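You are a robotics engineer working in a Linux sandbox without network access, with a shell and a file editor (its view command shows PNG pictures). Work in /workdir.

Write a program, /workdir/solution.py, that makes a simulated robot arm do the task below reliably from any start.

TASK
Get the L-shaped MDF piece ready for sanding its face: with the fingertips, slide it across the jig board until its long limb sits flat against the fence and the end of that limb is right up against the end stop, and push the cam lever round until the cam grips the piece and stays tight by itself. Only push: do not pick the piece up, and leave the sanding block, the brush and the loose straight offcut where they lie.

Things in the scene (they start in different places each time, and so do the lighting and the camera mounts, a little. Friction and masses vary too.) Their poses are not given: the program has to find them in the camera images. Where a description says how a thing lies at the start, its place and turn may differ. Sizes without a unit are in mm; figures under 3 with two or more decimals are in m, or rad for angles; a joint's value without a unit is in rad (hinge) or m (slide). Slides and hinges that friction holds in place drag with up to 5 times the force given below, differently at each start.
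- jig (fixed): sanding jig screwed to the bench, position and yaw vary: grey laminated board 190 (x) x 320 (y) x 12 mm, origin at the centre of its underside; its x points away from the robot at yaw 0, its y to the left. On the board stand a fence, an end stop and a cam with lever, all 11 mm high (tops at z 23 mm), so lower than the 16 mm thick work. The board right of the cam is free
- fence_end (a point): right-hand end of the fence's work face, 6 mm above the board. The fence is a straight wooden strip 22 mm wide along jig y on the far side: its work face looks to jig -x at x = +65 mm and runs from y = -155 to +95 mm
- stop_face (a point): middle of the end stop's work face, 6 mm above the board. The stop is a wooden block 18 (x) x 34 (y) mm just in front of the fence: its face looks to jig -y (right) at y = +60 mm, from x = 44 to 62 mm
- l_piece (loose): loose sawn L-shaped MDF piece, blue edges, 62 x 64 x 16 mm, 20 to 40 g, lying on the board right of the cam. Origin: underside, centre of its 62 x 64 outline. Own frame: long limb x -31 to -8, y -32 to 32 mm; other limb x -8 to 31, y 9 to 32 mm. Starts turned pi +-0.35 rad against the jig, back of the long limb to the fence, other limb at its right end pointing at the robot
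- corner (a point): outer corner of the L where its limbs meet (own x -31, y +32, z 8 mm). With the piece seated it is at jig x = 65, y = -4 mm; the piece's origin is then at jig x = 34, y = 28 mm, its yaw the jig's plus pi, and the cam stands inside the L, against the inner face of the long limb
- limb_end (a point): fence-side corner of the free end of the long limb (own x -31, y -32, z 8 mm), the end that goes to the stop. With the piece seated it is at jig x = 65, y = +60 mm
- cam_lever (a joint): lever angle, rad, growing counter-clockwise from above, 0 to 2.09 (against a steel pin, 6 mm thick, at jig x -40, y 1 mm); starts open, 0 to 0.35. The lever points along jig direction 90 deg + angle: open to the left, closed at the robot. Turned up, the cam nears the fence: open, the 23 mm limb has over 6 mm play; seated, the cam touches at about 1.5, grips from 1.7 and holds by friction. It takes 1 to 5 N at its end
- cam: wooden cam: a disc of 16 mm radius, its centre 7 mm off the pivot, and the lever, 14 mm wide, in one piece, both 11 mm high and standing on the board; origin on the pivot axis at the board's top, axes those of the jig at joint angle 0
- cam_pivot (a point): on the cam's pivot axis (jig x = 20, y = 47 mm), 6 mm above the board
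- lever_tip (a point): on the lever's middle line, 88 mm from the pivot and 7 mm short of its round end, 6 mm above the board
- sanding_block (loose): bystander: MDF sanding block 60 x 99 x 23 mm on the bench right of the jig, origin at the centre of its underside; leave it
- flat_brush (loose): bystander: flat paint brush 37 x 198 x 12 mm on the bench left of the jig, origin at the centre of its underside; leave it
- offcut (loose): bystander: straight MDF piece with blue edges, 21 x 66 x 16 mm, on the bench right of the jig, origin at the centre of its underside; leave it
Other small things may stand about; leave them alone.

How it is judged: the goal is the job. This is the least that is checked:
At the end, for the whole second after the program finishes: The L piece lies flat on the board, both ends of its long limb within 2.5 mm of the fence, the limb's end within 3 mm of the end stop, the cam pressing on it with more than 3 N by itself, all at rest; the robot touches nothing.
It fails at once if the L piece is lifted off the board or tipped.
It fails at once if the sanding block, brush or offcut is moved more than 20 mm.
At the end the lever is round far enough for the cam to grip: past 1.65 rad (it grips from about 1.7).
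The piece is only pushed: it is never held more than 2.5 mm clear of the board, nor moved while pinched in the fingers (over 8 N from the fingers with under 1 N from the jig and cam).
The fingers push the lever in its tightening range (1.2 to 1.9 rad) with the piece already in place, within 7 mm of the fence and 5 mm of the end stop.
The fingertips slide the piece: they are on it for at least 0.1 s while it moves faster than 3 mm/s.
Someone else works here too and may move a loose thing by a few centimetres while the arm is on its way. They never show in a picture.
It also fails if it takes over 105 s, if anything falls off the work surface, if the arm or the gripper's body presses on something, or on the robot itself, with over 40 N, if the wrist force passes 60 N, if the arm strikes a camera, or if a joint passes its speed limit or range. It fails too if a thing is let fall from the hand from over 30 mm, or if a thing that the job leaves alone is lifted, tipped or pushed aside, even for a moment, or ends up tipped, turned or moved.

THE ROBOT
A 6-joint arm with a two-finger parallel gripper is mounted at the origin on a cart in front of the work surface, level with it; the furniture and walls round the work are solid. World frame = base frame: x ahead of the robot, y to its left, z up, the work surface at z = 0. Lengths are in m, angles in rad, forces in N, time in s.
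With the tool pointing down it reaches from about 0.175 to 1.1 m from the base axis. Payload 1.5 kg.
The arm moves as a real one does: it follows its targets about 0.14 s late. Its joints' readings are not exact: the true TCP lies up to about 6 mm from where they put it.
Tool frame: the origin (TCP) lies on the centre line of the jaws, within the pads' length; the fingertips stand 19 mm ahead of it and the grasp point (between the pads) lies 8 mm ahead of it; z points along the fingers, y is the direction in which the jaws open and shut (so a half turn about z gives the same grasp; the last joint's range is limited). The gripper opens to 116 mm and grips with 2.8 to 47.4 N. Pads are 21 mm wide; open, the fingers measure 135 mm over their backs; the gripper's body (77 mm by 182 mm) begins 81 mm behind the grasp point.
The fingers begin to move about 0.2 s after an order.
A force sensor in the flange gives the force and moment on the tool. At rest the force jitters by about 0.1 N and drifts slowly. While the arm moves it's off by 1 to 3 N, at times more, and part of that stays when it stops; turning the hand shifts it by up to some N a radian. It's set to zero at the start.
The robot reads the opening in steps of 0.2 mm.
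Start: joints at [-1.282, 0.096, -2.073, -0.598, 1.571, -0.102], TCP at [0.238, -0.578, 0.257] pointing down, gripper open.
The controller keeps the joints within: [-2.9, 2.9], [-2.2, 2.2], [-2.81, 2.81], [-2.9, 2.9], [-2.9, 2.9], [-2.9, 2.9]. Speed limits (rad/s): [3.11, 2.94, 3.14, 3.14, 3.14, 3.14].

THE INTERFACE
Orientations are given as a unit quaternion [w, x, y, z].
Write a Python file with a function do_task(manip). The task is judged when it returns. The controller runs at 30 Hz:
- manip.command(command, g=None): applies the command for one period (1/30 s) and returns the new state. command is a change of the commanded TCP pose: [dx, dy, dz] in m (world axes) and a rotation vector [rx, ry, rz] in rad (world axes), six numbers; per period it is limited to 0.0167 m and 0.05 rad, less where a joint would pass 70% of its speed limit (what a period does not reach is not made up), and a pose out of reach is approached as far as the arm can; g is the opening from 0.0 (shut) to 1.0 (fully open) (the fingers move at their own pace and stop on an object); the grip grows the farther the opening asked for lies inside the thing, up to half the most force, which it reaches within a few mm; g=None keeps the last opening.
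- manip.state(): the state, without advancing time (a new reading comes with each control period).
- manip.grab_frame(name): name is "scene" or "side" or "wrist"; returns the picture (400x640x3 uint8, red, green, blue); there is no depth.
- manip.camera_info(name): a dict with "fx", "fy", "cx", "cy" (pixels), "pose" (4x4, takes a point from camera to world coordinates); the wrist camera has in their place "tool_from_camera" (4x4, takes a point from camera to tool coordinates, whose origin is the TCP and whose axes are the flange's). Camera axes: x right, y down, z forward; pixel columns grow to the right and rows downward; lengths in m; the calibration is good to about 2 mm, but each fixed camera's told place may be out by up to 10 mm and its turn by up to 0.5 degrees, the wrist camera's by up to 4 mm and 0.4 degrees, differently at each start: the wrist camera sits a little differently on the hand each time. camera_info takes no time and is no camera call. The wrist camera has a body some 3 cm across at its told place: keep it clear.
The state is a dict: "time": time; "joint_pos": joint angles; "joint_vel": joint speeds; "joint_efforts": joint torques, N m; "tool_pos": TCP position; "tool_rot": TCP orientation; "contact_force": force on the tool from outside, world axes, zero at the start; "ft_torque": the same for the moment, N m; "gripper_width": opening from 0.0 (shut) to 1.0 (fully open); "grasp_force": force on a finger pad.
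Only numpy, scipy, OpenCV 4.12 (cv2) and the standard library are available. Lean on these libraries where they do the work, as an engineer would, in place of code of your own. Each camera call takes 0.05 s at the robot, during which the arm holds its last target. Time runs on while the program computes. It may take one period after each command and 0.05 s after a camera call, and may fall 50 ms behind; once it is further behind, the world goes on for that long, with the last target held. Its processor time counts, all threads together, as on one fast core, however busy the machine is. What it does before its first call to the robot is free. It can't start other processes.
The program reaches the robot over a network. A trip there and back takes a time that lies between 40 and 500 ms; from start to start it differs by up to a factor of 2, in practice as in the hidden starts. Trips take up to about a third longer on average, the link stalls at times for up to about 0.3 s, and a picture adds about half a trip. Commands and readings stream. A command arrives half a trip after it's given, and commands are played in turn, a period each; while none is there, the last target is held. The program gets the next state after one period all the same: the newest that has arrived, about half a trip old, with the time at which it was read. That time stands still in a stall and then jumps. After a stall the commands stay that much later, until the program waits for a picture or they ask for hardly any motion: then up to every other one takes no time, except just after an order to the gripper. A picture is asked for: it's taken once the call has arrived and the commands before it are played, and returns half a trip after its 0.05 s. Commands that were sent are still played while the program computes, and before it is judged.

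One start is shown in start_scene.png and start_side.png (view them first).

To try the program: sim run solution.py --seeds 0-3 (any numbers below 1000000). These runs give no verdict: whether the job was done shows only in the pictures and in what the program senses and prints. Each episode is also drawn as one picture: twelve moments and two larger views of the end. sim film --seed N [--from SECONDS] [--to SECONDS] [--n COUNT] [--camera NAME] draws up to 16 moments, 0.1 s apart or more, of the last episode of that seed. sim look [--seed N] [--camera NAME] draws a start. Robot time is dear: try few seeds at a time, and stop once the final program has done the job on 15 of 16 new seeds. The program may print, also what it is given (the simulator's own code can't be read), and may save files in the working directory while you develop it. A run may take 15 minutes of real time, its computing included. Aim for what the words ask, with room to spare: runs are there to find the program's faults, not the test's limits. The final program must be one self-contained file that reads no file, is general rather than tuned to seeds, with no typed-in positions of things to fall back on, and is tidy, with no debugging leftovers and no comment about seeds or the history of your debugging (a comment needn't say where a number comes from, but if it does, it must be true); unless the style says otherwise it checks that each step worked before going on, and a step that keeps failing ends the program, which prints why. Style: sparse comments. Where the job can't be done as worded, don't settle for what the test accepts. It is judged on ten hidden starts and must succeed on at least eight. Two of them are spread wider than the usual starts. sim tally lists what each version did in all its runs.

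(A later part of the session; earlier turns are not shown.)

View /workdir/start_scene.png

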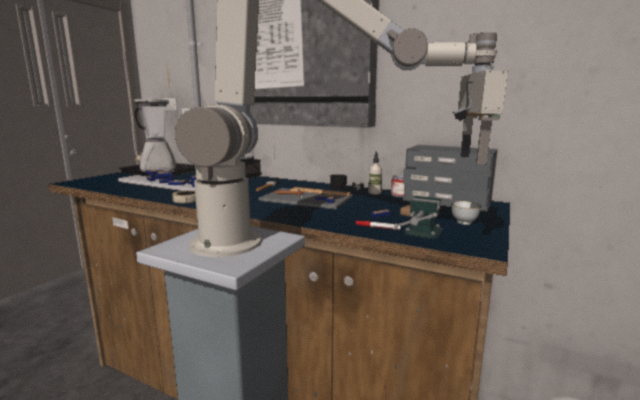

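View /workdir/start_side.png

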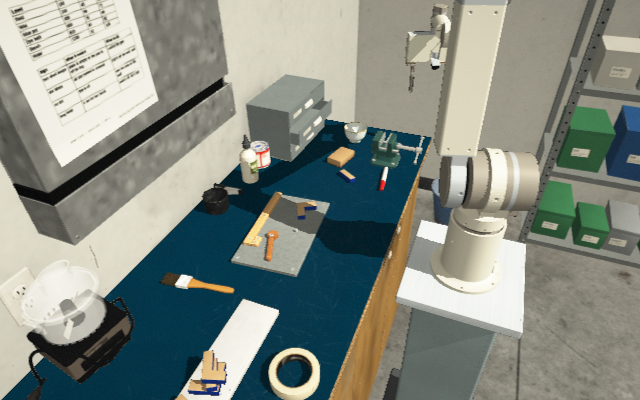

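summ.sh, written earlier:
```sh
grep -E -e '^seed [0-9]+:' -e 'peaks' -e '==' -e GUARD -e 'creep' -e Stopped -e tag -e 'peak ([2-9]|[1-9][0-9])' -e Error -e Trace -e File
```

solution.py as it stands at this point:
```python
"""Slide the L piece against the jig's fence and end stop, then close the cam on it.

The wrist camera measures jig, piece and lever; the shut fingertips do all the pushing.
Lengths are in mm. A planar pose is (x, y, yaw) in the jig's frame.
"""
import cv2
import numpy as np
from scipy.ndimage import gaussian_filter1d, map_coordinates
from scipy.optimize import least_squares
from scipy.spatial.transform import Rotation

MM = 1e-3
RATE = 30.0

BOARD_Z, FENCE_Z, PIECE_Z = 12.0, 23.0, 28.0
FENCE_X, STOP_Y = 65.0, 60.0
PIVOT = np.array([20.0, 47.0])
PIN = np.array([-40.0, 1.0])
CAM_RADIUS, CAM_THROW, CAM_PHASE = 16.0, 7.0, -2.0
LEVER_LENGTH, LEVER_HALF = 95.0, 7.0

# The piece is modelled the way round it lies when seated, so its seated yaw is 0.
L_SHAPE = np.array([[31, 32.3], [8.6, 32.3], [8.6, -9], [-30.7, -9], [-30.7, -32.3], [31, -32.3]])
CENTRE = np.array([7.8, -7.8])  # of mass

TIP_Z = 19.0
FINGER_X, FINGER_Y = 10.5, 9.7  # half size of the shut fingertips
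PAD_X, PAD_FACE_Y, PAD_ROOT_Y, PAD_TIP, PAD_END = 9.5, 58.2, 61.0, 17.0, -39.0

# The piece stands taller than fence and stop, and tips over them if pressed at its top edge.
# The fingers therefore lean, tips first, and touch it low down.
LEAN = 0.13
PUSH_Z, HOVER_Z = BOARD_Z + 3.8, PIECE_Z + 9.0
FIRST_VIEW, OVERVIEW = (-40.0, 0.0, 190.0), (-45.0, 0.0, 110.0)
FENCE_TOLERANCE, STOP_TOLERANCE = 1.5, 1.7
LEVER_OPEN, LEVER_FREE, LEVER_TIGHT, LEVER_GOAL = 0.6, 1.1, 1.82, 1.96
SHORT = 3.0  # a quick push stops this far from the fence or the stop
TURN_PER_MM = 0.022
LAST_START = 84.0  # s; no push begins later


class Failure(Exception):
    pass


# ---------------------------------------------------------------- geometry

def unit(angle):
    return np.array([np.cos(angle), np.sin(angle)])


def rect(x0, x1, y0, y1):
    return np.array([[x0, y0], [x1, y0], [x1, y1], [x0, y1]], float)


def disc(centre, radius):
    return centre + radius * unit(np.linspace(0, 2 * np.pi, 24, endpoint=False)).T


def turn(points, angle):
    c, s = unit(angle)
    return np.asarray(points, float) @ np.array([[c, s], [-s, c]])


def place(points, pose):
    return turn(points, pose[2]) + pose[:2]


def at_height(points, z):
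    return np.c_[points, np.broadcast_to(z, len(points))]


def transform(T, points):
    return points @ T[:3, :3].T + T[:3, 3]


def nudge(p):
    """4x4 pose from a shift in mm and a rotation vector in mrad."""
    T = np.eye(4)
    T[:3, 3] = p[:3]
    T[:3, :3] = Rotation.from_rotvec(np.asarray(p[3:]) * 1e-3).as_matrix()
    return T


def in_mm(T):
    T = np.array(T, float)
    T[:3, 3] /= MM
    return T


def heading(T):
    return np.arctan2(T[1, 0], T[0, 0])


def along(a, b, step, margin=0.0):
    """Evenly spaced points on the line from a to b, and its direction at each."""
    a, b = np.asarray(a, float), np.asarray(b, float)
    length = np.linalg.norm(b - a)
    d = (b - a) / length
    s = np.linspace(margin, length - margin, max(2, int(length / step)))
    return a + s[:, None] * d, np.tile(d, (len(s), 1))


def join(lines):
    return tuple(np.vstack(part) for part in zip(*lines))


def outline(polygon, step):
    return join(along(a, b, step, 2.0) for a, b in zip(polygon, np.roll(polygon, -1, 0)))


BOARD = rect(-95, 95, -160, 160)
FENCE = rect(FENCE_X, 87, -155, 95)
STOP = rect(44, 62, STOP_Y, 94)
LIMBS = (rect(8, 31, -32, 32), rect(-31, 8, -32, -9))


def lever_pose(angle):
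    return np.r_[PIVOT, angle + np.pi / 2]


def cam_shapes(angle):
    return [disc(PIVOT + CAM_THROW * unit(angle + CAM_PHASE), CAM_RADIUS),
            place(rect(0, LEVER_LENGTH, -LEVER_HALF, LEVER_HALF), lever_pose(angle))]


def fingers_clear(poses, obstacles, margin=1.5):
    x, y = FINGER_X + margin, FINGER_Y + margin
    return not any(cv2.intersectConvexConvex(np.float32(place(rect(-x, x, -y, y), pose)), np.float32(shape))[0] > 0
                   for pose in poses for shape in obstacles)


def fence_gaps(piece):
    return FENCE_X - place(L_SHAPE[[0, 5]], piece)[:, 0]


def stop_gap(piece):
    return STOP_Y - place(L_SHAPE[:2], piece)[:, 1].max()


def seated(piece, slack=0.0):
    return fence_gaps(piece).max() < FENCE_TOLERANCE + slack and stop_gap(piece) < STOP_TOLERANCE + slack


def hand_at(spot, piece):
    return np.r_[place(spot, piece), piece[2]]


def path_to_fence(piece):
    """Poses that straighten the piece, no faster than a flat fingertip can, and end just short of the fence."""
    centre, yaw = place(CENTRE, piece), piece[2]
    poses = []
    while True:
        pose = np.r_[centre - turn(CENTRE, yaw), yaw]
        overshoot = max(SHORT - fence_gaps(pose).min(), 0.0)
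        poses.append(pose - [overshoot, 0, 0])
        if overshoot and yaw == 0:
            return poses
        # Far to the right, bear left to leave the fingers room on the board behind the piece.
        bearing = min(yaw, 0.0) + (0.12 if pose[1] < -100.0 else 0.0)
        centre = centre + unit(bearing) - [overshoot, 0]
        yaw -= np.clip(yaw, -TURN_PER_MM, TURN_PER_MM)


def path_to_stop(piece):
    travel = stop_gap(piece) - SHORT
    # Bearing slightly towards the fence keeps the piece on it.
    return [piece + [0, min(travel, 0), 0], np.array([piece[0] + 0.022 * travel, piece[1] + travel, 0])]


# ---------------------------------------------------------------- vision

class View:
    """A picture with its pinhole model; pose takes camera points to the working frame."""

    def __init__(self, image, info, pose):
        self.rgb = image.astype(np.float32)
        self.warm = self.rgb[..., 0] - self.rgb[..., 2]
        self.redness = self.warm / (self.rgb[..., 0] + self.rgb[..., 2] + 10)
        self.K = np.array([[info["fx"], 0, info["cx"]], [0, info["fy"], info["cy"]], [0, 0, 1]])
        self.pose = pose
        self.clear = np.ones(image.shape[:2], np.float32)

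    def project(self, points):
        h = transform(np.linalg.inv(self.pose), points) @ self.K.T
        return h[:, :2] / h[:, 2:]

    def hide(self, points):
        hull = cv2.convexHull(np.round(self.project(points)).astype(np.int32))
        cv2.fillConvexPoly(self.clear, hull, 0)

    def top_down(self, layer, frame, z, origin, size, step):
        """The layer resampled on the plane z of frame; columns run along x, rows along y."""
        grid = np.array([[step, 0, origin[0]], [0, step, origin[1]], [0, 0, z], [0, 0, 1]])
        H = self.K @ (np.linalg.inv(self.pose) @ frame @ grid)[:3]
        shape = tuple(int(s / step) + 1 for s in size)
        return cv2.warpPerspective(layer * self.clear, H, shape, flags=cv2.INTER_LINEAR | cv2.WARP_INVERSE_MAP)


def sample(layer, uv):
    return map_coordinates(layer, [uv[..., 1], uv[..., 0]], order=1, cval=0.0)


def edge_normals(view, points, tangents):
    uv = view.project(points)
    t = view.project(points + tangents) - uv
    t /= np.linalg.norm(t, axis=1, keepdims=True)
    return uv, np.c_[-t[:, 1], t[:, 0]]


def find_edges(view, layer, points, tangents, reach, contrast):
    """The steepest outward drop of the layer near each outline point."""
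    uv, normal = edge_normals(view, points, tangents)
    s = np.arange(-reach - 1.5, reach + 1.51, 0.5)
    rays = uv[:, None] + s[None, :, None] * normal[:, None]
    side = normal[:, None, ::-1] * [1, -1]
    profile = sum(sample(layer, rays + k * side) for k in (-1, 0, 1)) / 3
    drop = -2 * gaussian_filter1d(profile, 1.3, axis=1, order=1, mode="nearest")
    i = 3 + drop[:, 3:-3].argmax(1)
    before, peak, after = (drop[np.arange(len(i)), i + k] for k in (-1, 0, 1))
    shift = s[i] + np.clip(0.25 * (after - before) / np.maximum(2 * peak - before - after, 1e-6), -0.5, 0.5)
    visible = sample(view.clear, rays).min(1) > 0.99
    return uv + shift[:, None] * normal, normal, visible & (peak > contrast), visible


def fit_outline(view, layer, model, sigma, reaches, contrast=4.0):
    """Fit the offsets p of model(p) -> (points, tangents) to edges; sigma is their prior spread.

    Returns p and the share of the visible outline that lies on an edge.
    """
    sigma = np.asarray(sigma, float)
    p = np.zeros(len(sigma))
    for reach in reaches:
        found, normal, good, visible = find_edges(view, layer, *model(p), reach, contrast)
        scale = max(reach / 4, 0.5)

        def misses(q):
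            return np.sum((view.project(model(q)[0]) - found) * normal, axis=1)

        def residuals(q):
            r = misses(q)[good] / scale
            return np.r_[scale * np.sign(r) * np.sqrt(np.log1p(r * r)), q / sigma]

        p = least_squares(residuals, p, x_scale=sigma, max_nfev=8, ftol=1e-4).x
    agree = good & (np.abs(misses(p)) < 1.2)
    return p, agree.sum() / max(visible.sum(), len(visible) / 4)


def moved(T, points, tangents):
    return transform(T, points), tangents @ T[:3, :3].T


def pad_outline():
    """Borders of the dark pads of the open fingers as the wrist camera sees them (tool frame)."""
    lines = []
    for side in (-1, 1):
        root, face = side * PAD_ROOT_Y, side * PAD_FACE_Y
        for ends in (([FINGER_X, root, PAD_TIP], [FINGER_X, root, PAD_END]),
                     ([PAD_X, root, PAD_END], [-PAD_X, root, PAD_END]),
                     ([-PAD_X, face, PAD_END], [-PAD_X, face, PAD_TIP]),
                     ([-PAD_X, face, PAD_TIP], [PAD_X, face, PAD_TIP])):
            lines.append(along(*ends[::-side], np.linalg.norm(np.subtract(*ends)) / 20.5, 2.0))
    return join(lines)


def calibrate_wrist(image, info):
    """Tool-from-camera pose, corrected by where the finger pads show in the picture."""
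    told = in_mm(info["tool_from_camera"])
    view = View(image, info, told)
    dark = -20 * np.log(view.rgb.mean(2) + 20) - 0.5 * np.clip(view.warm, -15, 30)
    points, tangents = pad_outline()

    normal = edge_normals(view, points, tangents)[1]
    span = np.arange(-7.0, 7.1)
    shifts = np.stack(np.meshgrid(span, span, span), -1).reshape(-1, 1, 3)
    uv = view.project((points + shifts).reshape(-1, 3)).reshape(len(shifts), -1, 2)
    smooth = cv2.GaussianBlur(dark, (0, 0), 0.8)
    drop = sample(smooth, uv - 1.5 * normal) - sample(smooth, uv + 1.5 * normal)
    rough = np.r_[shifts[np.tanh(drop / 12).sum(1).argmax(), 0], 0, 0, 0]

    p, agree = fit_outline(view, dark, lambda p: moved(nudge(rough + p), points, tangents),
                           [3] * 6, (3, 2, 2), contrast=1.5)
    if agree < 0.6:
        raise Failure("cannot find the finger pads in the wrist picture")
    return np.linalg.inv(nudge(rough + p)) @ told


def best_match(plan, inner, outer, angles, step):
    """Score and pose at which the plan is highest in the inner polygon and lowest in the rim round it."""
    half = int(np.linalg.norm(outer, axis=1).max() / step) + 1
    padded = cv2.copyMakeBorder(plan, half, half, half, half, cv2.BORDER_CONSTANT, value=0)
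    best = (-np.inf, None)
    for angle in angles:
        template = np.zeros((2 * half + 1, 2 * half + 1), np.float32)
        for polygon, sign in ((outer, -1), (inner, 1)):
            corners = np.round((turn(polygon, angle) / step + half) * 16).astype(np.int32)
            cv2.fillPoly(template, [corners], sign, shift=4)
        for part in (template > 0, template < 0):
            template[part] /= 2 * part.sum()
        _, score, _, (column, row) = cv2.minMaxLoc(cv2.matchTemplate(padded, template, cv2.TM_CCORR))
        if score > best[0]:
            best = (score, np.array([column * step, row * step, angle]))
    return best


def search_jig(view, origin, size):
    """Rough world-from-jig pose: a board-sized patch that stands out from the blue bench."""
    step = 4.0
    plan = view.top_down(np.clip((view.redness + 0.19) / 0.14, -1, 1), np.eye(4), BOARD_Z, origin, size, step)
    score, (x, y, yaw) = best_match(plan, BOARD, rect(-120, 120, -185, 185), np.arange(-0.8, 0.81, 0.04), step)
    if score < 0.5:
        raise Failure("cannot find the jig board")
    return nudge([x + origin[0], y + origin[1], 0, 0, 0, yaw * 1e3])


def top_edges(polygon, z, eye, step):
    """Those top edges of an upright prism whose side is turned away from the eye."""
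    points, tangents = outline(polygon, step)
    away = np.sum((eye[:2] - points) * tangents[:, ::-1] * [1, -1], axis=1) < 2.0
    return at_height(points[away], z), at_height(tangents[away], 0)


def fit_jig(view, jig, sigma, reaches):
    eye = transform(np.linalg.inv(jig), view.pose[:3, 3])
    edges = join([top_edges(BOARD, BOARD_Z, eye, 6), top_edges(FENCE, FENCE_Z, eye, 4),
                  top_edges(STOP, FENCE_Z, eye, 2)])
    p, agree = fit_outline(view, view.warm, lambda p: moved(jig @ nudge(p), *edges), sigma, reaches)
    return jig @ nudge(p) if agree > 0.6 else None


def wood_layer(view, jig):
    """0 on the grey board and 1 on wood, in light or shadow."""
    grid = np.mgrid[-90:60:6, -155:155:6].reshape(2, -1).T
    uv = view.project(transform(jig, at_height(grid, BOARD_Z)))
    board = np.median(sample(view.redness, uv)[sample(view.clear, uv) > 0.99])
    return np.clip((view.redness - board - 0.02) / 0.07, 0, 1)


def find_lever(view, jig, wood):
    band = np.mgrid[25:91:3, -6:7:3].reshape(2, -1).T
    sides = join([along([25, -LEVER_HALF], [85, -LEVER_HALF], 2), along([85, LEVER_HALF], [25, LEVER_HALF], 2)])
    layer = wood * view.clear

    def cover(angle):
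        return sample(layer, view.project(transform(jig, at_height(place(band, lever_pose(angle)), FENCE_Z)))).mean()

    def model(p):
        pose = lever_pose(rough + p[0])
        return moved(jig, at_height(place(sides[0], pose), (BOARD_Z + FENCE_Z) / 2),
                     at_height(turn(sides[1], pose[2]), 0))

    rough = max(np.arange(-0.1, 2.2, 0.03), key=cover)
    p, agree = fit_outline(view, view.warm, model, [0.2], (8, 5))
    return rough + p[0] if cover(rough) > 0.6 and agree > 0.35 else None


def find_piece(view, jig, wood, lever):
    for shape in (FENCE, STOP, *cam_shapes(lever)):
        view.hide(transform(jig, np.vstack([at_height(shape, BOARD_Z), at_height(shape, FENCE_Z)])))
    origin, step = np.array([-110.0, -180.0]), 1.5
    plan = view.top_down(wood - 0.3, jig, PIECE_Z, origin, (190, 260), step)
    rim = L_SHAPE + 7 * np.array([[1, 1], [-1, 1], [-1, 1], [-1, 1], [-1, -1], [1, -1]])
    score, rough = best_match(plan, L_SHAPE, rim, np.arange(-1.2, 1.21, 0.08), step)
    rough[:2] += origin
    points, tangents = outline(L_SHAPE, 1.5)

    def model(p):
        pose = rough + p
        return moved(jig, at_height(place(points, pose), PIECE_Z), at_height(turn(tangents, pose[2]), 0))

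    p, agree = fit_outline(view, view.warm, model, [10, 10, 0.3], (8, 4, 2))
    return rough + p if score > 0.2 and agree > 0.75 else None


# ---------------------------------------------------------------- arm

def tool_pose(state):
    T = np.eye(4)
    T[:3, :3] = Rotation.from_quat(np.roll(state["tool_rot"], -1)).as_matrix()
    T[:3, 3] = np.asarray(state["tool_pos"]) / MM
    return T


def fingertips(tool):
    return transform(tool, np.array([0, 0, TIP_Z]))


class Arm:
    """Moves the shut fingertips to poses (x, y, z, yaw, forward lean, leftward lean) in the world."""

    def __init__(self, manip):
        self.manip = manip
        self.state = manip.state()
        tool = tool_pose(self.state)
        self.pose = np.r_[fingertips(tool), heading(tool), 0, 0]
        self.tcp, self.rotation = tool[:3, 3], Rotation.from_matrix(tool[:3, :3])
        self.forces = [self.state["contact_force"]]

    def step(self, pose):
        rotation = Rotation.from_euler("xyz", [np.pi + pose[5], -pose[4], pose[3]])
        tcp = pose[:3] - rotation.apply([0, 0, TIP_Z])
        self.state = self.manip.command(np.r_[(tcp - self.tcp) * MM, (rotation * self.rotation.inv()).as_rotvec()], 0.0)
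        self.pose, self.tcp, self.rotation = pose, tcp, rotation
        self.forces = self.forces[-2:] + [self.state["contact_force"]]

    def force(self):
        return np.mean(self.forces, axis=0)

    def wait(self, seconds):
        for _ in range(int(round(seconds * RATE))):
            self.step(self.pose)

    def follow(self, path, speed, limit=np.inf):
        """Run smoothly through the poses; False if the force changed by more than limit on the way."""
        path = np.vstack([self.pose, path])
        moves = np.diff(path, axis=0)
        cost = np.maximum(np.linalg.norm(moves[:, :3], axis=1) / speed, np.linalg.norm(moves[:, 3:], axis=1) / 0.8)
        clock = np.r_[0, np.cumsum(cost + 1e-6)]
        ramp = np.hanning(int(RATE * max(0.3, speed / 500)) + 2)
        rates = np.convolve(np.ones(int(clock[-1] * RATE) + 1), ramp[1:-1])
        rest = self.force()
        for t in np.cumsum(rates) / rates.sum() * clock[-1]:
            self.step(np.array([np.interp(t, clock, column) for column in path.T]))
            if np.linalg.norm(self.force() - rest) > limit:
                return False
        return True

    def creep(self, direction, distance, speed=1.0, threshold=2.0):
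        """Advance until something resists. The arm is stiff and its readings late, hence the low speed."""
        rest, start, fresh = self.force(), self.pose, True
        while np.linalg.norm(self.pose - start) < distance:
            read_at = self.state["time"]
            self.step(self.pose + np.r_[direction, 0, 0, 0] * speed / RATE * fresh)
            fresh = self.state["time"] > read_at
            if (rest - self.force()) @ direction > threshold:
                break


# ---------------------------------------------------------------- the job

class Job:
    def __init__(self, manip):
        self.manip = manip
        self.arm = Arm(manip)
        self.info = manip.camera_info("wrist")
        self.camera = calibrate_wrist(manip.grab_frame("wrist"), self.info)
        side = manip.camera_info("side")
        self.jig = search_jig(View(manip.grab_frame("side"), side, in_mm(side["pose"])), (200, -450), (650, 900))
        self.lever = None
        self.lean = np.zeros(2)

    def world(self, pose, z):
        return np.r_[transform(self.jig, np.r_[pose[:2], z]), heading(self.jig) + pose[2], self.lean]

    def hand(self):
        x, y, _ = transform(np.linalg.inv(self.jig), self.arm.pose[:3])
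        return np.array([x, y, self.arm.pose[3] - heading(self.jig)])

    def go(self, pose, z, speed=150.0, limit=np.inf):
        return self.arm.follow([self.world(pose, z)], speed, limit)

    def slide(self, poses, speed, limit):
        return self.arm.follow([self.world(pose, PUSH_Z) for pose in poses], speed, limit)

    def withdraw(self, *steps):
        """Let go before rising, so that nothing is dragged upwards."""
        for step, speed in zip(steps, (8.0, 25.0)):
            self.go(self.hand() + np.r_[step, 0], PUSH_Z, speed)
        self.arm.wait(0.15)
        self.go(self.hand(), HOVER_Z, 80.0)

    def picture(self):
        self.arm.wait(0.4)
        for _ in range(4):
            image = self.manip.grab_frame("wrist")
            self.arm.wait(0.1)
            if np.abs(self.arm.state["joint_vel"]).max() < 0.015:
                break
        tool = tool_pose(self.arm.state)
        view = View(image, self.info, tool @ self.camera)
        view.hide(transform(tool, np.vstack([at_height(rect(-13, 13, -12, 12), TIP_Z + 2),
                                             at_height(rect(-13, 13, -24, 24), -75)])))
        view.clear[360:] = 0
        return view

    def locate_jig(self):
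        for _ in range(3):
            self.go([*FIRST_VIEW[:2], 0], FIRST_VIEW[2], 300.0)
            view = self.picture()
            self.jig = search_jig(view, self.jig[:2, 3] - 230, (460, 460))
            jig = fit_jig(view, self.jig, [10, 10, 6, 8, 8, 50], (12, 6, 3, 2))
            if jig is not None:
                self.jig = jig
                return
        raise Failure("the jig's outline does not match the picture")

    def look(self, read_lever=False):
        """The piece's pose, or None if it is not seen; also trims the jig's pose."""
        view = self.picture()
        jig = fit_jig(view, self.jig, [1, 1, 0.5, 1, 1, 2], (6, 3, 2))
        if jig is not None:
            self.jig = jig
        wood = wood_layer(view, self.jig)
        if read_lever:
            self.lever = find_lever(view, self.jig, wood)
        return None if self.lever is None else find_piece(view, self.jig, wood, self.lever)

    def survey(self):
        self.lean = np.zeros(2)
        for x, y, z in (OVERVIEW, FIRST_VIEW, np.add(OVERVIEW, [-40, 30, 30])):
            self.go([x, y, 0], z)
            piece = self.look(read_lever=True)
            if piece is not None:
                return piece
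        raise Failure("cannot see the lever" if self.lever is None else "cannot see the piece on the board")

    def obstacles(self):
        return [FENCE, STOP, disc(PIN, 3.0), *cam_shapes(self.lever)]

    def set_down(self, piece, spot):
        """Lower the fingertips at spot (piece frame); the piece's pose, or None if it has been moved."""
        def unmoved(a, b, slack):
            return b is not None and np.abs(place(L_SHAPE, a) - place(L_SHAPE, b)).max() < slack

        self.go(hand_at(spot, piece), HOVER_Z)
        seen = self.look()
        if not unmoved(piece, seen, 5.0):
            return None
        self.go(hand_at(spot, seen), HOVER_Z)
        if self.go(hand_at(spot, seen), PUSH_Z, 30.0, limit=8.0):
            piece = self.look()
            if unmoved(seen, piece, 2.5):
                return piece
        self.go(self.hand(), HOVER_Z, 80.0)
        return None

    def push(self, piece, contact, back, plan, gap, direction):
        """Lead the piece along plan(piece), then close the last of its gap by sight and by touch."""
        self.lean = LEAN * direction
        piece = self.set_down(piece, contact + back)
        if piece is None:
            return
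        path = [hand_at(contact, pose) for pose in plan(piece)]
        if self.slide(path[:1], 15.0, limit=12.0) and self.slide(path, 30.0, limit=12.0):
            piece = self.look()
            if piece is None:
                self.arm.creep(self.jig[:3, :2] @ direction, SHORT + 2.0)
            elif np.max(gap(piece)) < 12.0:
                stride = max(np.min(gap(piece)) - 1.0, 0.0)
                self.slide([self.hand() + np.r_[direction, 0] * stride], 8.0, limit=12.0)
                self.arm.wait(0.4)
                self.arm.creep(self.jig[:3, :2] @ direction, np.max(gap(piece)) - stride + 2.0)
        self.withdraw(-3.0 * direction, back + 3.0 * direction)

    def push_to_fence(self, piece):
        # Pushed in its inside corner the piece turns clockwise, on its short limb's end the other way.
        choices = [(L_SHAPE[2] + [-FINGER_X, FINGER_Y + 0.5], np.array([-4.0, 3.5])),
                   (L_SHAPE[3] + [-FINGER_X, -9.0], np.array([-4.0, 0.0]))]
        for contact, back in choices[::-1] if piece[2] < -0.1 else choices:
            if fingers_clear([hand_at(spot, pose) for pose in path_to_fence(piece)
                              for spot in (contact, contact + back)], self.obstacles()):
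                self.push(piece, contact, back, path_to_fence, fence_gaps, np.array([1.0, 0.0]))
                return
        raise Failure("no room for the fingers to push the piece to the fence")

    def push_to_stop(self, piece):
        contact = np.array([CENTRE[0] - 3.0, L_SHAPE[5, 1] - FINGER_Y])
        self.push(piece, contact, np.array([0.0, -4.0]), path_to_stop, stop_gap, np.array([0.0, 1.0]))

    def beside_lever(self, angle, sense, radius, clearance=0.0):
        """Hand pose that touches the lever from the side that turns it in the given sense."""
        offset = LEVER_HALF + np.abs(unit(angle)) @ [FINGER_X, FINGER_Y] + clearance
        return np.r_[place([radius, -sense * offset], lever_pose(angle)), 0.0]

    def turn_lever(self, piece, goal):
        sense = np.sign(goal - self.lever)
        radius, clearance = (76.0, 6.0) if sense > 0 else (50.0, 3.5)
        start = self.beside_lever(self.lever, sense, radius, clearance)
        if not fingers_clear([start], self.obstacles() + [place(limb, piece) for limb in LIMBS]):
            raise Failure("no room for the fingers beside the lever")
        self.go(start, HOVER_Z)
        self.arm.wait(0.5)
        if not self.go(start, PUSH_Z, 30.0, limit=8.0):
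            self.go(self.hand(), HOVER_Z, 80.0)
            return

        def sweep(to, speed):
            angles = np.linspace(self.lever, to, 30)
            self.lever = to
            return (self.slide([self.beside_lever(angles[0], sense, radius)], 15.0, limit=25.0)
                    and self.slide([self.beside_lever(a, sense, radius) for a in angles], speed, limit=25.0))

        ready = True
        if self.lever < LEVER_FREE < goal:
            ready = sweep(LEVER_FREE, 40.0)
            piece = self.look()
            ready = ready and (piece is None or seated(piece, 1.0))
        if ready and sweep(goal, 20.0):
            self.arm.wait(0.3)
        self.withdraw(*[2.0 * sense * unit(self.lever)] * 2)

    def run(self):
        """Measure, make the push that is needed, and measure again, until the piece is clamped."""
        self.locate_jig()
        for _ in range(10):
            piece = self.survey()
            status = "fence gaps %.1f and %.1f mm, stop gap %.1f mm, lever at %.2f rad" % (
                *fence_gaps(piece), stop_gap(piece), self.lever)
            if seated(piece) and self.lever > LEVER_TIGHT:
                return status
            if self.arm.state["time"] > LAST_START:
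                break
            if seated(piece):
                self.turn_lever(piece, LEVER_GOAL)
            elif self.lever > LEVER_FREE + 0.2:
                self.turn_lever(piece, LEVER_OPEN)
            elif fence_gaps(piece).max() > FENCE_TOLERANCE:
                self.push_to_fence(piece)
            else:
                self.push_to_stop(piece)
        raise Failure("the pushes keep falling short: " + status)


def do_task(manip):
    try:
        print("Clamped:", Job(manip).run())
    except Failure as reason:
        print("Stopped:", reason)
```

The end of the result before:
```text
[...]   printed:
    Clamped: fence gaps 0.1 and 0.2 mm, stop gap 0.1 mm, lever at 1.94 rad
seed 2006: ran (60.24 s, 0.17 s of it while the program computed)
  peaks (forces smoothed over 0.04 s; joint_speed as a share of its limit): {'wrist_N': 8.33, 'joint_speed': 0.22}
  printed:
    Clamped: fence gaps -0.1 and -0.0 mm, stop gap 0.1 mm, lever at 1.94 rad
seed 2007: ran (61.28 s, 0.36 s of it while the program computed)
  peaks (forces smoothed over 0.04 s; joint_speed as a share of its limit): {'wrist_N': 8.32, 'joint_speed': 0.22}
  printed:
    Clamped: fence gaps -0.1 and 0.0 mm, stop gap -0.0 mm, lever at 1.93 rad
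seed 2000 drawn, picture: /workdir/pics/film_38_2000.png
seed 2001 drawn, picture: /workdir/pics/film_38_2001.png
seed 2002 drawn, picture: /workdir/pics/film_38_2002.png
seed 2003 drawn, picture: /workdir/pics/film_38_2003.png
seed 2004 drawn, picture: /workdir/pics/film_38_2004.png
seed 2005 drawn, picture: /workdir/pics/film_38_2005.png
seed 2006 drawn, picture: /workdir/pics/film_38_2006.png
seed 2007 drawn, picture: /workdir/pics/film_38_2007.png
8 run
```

```bash
cd /workdir; sim film --seed 2006 --from 6 --to 45 --n 16 --camera wrist; sim film --seed 2007 --from 6 --to 45 --n 16 --camera wrist; sim run dev.py --seeds 2006-2007 > o1.txt; sh summ.sh < o1.txt
```

```text
picture: /workdir/pics/part_4_2006.png
picture: /workdir/pics/part_5_2007.png
seed 2006: ran (49.27 s, 0.19 s of it while the program computed)
  peaks (forces smoothed over 0.04 s; joint_speed as a share of its limit): {'wrist_N': 8.53, 'joint_speed': 0.2}
    ==  fence gaps 39.8 and 41.5 mm, stop gap 76.6 mm, lever at 0.33 rad
       rel [-3.21  3.55] [-1.9  1.2] -0.06 [-1.49  0.06 -0.08]
       creep 16.2 3.03 6.05 [-2.84 -0.64  0.36]
    ==  fence gaps -0.2 and -0.1 mm, stop gap 76.8 mm, lever at 0.33 rad
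       rel [  6.89 -41.37] [  4.8 -42. ] 0.0 [-1.69 -0.42 -0.  ]
       creep 30.8 1.8 3.0 [-0.67 -2.12  0.36]
    ==  fence gaps 0.2 and 0.3 mm, stop gap -0.0 mm, lever at 0.33 rad
       peak 2.08 [ 1.44  0.53 -0.01]
       peak 4.25 [2.24 3.58 0.51]
    ==  fence gaps -0.1 and -0.0 mm, stop gap 0.1 mm, lever at 1.94 rad
    tag 6358
seed 2007: ran (61.28 s, 0.23 s of it while the program computed)
  peaks (forces smoothed over 0.04 s; joint_speed as a share of its limit): {'wrist_N': 7.52, 'joint_speed': 0.22}
    ==  fence gaps 78.1 and 85.4 mm, stop gap 106.4 mm, lever at 0.24 rad
       rel [-42.62 -17.65] [-41.2 -18. ] 0.15 [-2.1  -1.47  0.3 ]
       creep 14.9 0.73 11.59 [-2.15 -0.27  0.4 ]
    ==  fence gaps 9.0 and -0.0 mm, stop gap 96.5 mm, lever at 0.24 rad
       rel [-3.    3.27] [-1.9  1.2] 0.06 [-1.39 -1.5  -0.34]
       creep 27.6 3.0 5.81 [-2.11  0.99  1.26]
    ==  fence gaps 0.1 and 0.2 mm, stop gap 100.3 mm, lever at 0.24 rad
       rel [  6.78 -41.16] [  4.8 -42. ] -0.0 [-1.24 -1.9  -0.18]
       creep 42.8 1.67 3.0 [ 0.16 -2.14 -0.17]
    ==  fence gaps 0.1 and 0.5 mm, stop gap -0.0 mm, lever at 0.24 rad
       peak 5.0 [ 3.44  1.94 -0.72]
       peak 5.65 [0.7  5.43 0.4 ]
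    ==  fence gaps -0.1 and -0.0 mm, stop gap -0.0 mm, lever at 1.93 rad
    tag 8715
```

View /workdir/pics/part_4_2006.png

View /workdir/pics/part_5_2007.png

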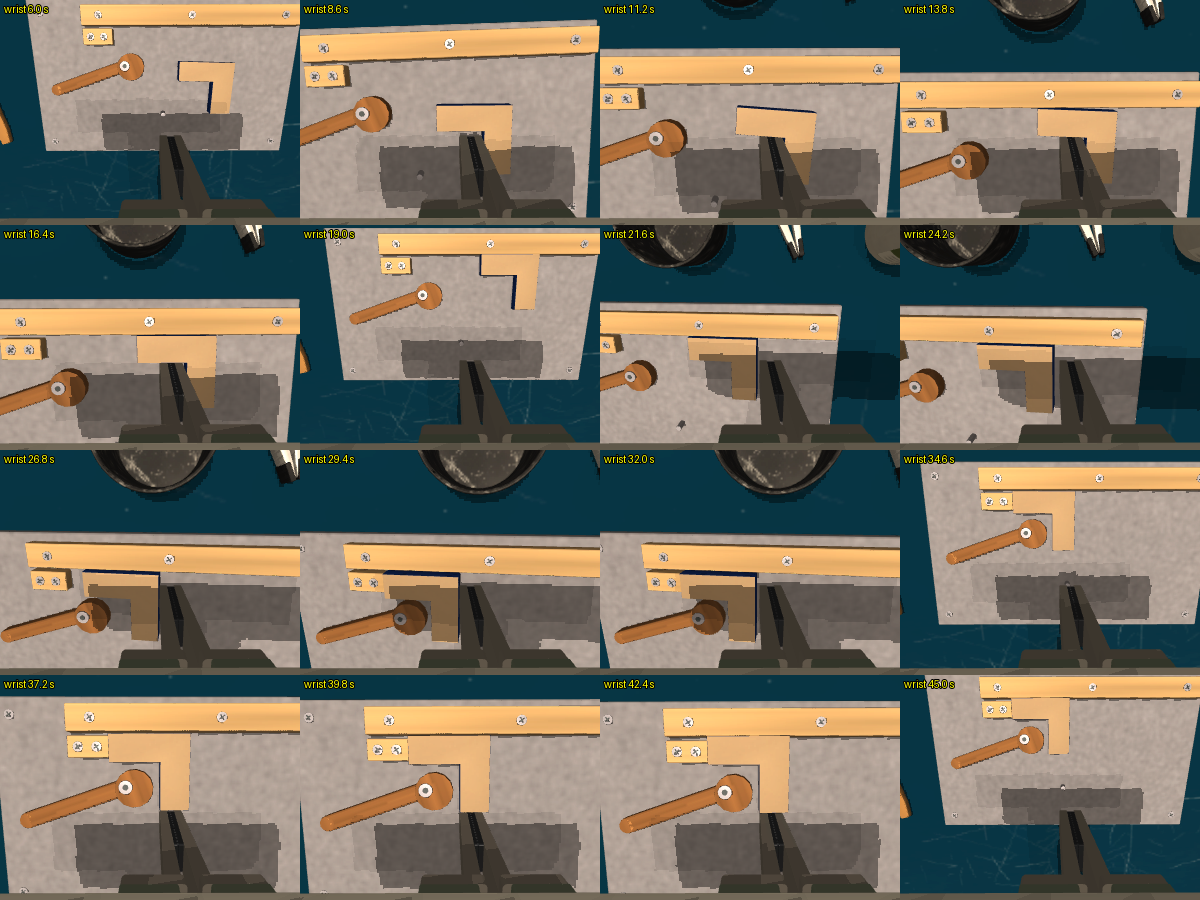

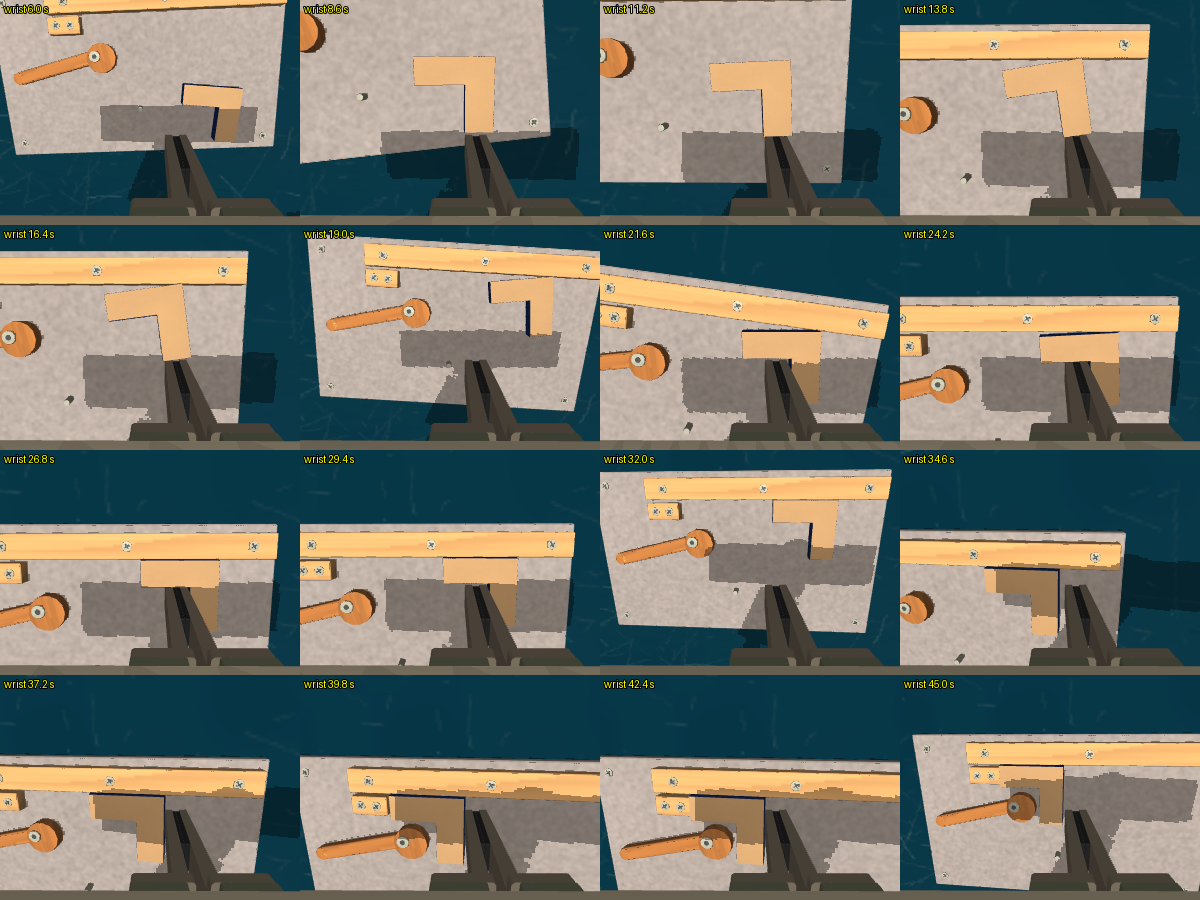

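```bash
cd /workdir; python3 - <<'E'
for f in ('solution.py','dev.py'):
    s=open(f).read()
    def rep(a,b):
        global s
        assert s.count(a)==1,a
        s=s.replace(a,b)
    rep("    poses = []\n    while True:","    rate = np.clip(abs(yaw) / max(0.65 * fence_gaps(piece).mean(), 1.0), 0.004, TURN_PER_MM)\n    poses = []\n    while True:")
    rep("np.clip(yaw, -TURN_PER_MM, TURN_PER_MM)","np.clip(yaw, -rate, rate)")
    rep("if piece[2] < -0.1 else","if piece[2] < -0.2 else")
    rep("view.clear[360:] = 0\n","view.clear[360:] = 0  # the gripper's body\n")
    rep("""        self.state = self.manip.command(np.r_[(tcp - self.tcp) * MM, (rotation * self.rotation.inv()).as_rotvec()], 0.0)
""","""        change = np.r_[(tcp - self.tcp) * MM, (rotation * self.rotation.inv()).as_rotvec()]
        self.state = self.manip.command(change, 0.0)
""")
    open(f,'w').write(s)
E
python3 - <<'E'
import sys; sys.path.insert(0,'/workdir')
from solution import *
for p in ([-50,-90,-.25],[-50,-90,-.7],[-15,-92,-.68],[20,-100,-.7],[-40,-115,.6],[32,27,.01],[34.2,-60,-.03],[30,-90,.15]):
    P=np.array(path_to_fence(np.array(p,float))); print(p,len(P),P[0].round(2),P[-1].round(2))
E
sim run solution.py --seeds 3000-3007 | grep -v -e drawn -e printed
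```

```text
[-50, -90, -0.25] 85 [-50.   -90.    -0.25] [ 31.   -98.68   0.  ]
[-50, -90, -0.7] 93 [-50.  -90.   -0.7] [  31.   -104.61    0.  ]
[-15, -92, -0.68] 57 [-15.   -92.    -0.68] [  31.   -102.39    0.  ]
[20, -100, -0.7] 33 [  17.48 -100.     -0.7 ] [  31.   -110.71    0.  ]
[-40, -115, 0.6] 70 [ -40.  -115.     0.6] [  31.   -100.97    0.  ]
[32, 27, 0.01] 3 [3.068e+01 2.700e+01 1.000e-02] [31.   27.08  0.  ]
[34.2, -60, -0.03] 3 [ 3.005e+01 -6.000e+01 -3.000e-02] [ 31.   -60.27   0.  ]
[30, -90, 0.15] 8 [ 26.52 -90.     0.15] [ 31.   -88.75   0.  ]
seed 3000: ran (51.33 s, 0.3 s of it while the program computed)
  peaks (forces smoothed over 0.04 s; joint_speed as a share of its limit): {'wrist_N': 5.68, 'joint_speed': 0.23}
    Clamped: fence gaps 0.1 and 0.3 mm, stop gap -0.1 mm, lever at 1.94 rad
seed 3001: ran (61.13 s, 0.06 s of it while the program computed)
  peaks (forces smoothed over 0.04 s; joint_speed as a share of its limit): {'wrist_N': 5.73, 'joint_speed': 0.3}
    Clamped: fence gaps -0.1 and -0.1 mm, stop gap 0.5 mm, lever at 1.94 rad
seed 3002: ran (49.46 s, 0.23 s of it while the program computed)
  peaks (forces smoothed over 0.04 s; joint_speed as a share of its limit): {'wrist_N': 8.33, 'joint_speed': 0.24}
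    Clamped: fence gaps -0.1 and -0.0 mm, stop gap 0.0 mm, lever at 1.95 rad
seed 3003: ran (51.19 s, 0.38 s of it while the program computed)
  peaks (forces smoothed over 0.04 s; joint_speed as a share of its limit): {'wrist_N': 8.99, 'joint_speed': 0.22}
    Clamped: fence gaps -0.1 and -0.1 mm, stop gap -0.1 mm, lever at 1.94 rad
seed 3004: ran (52.12 s, 0.31 s of it while the program computed)
  peaks (forces smoothed over 0.04 s; joint_speed as a share of its limit): {'wrist_N': 11.13, 'joint_speed': 0.24}
    Clamped: fence gaps -0.2 and -0.0 mm, stop gap 0.1 mm, lever at 1.94 rad
seed 3005: ran (50.38 s, 0.17 s of it while the program computed)
  peaks (forces smoothed over 0.04 s; joint_speed as a share of its limit): {'wrist_N': 4.82, 'joint_speed': 0.21}
    Clamped: fence gaps 0.0 and 0.1 mm, stop gap -0.1 mm, lever at 1.94 rad
seed 3006: stopped at 21.85 s: the arm or the gripper's body pressed on something with over 40 N (gripper body/arm wrist3 on drawer_box_c24) (21.85 s, 0.35 s of it while the program computed)
  peaks (forces smoothed over 0.04 s; joint_speed as a share of its limit): {'wrist_N': 43.41, 'joint_speed': 0.19}
seed 3007: ran (52.52 s, 0.23 s of it while the program computed)
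  peaks (forces smoothed over 0.04 s; joint_speed as a share of its limit): {'wrist_N': 7.23, 'joint_speed': 0.22}
    Clamped: fence gaps -0.1 and -0.1 mm, stop gap 0.2 mm, lever at 1.94 rad
8 run
```

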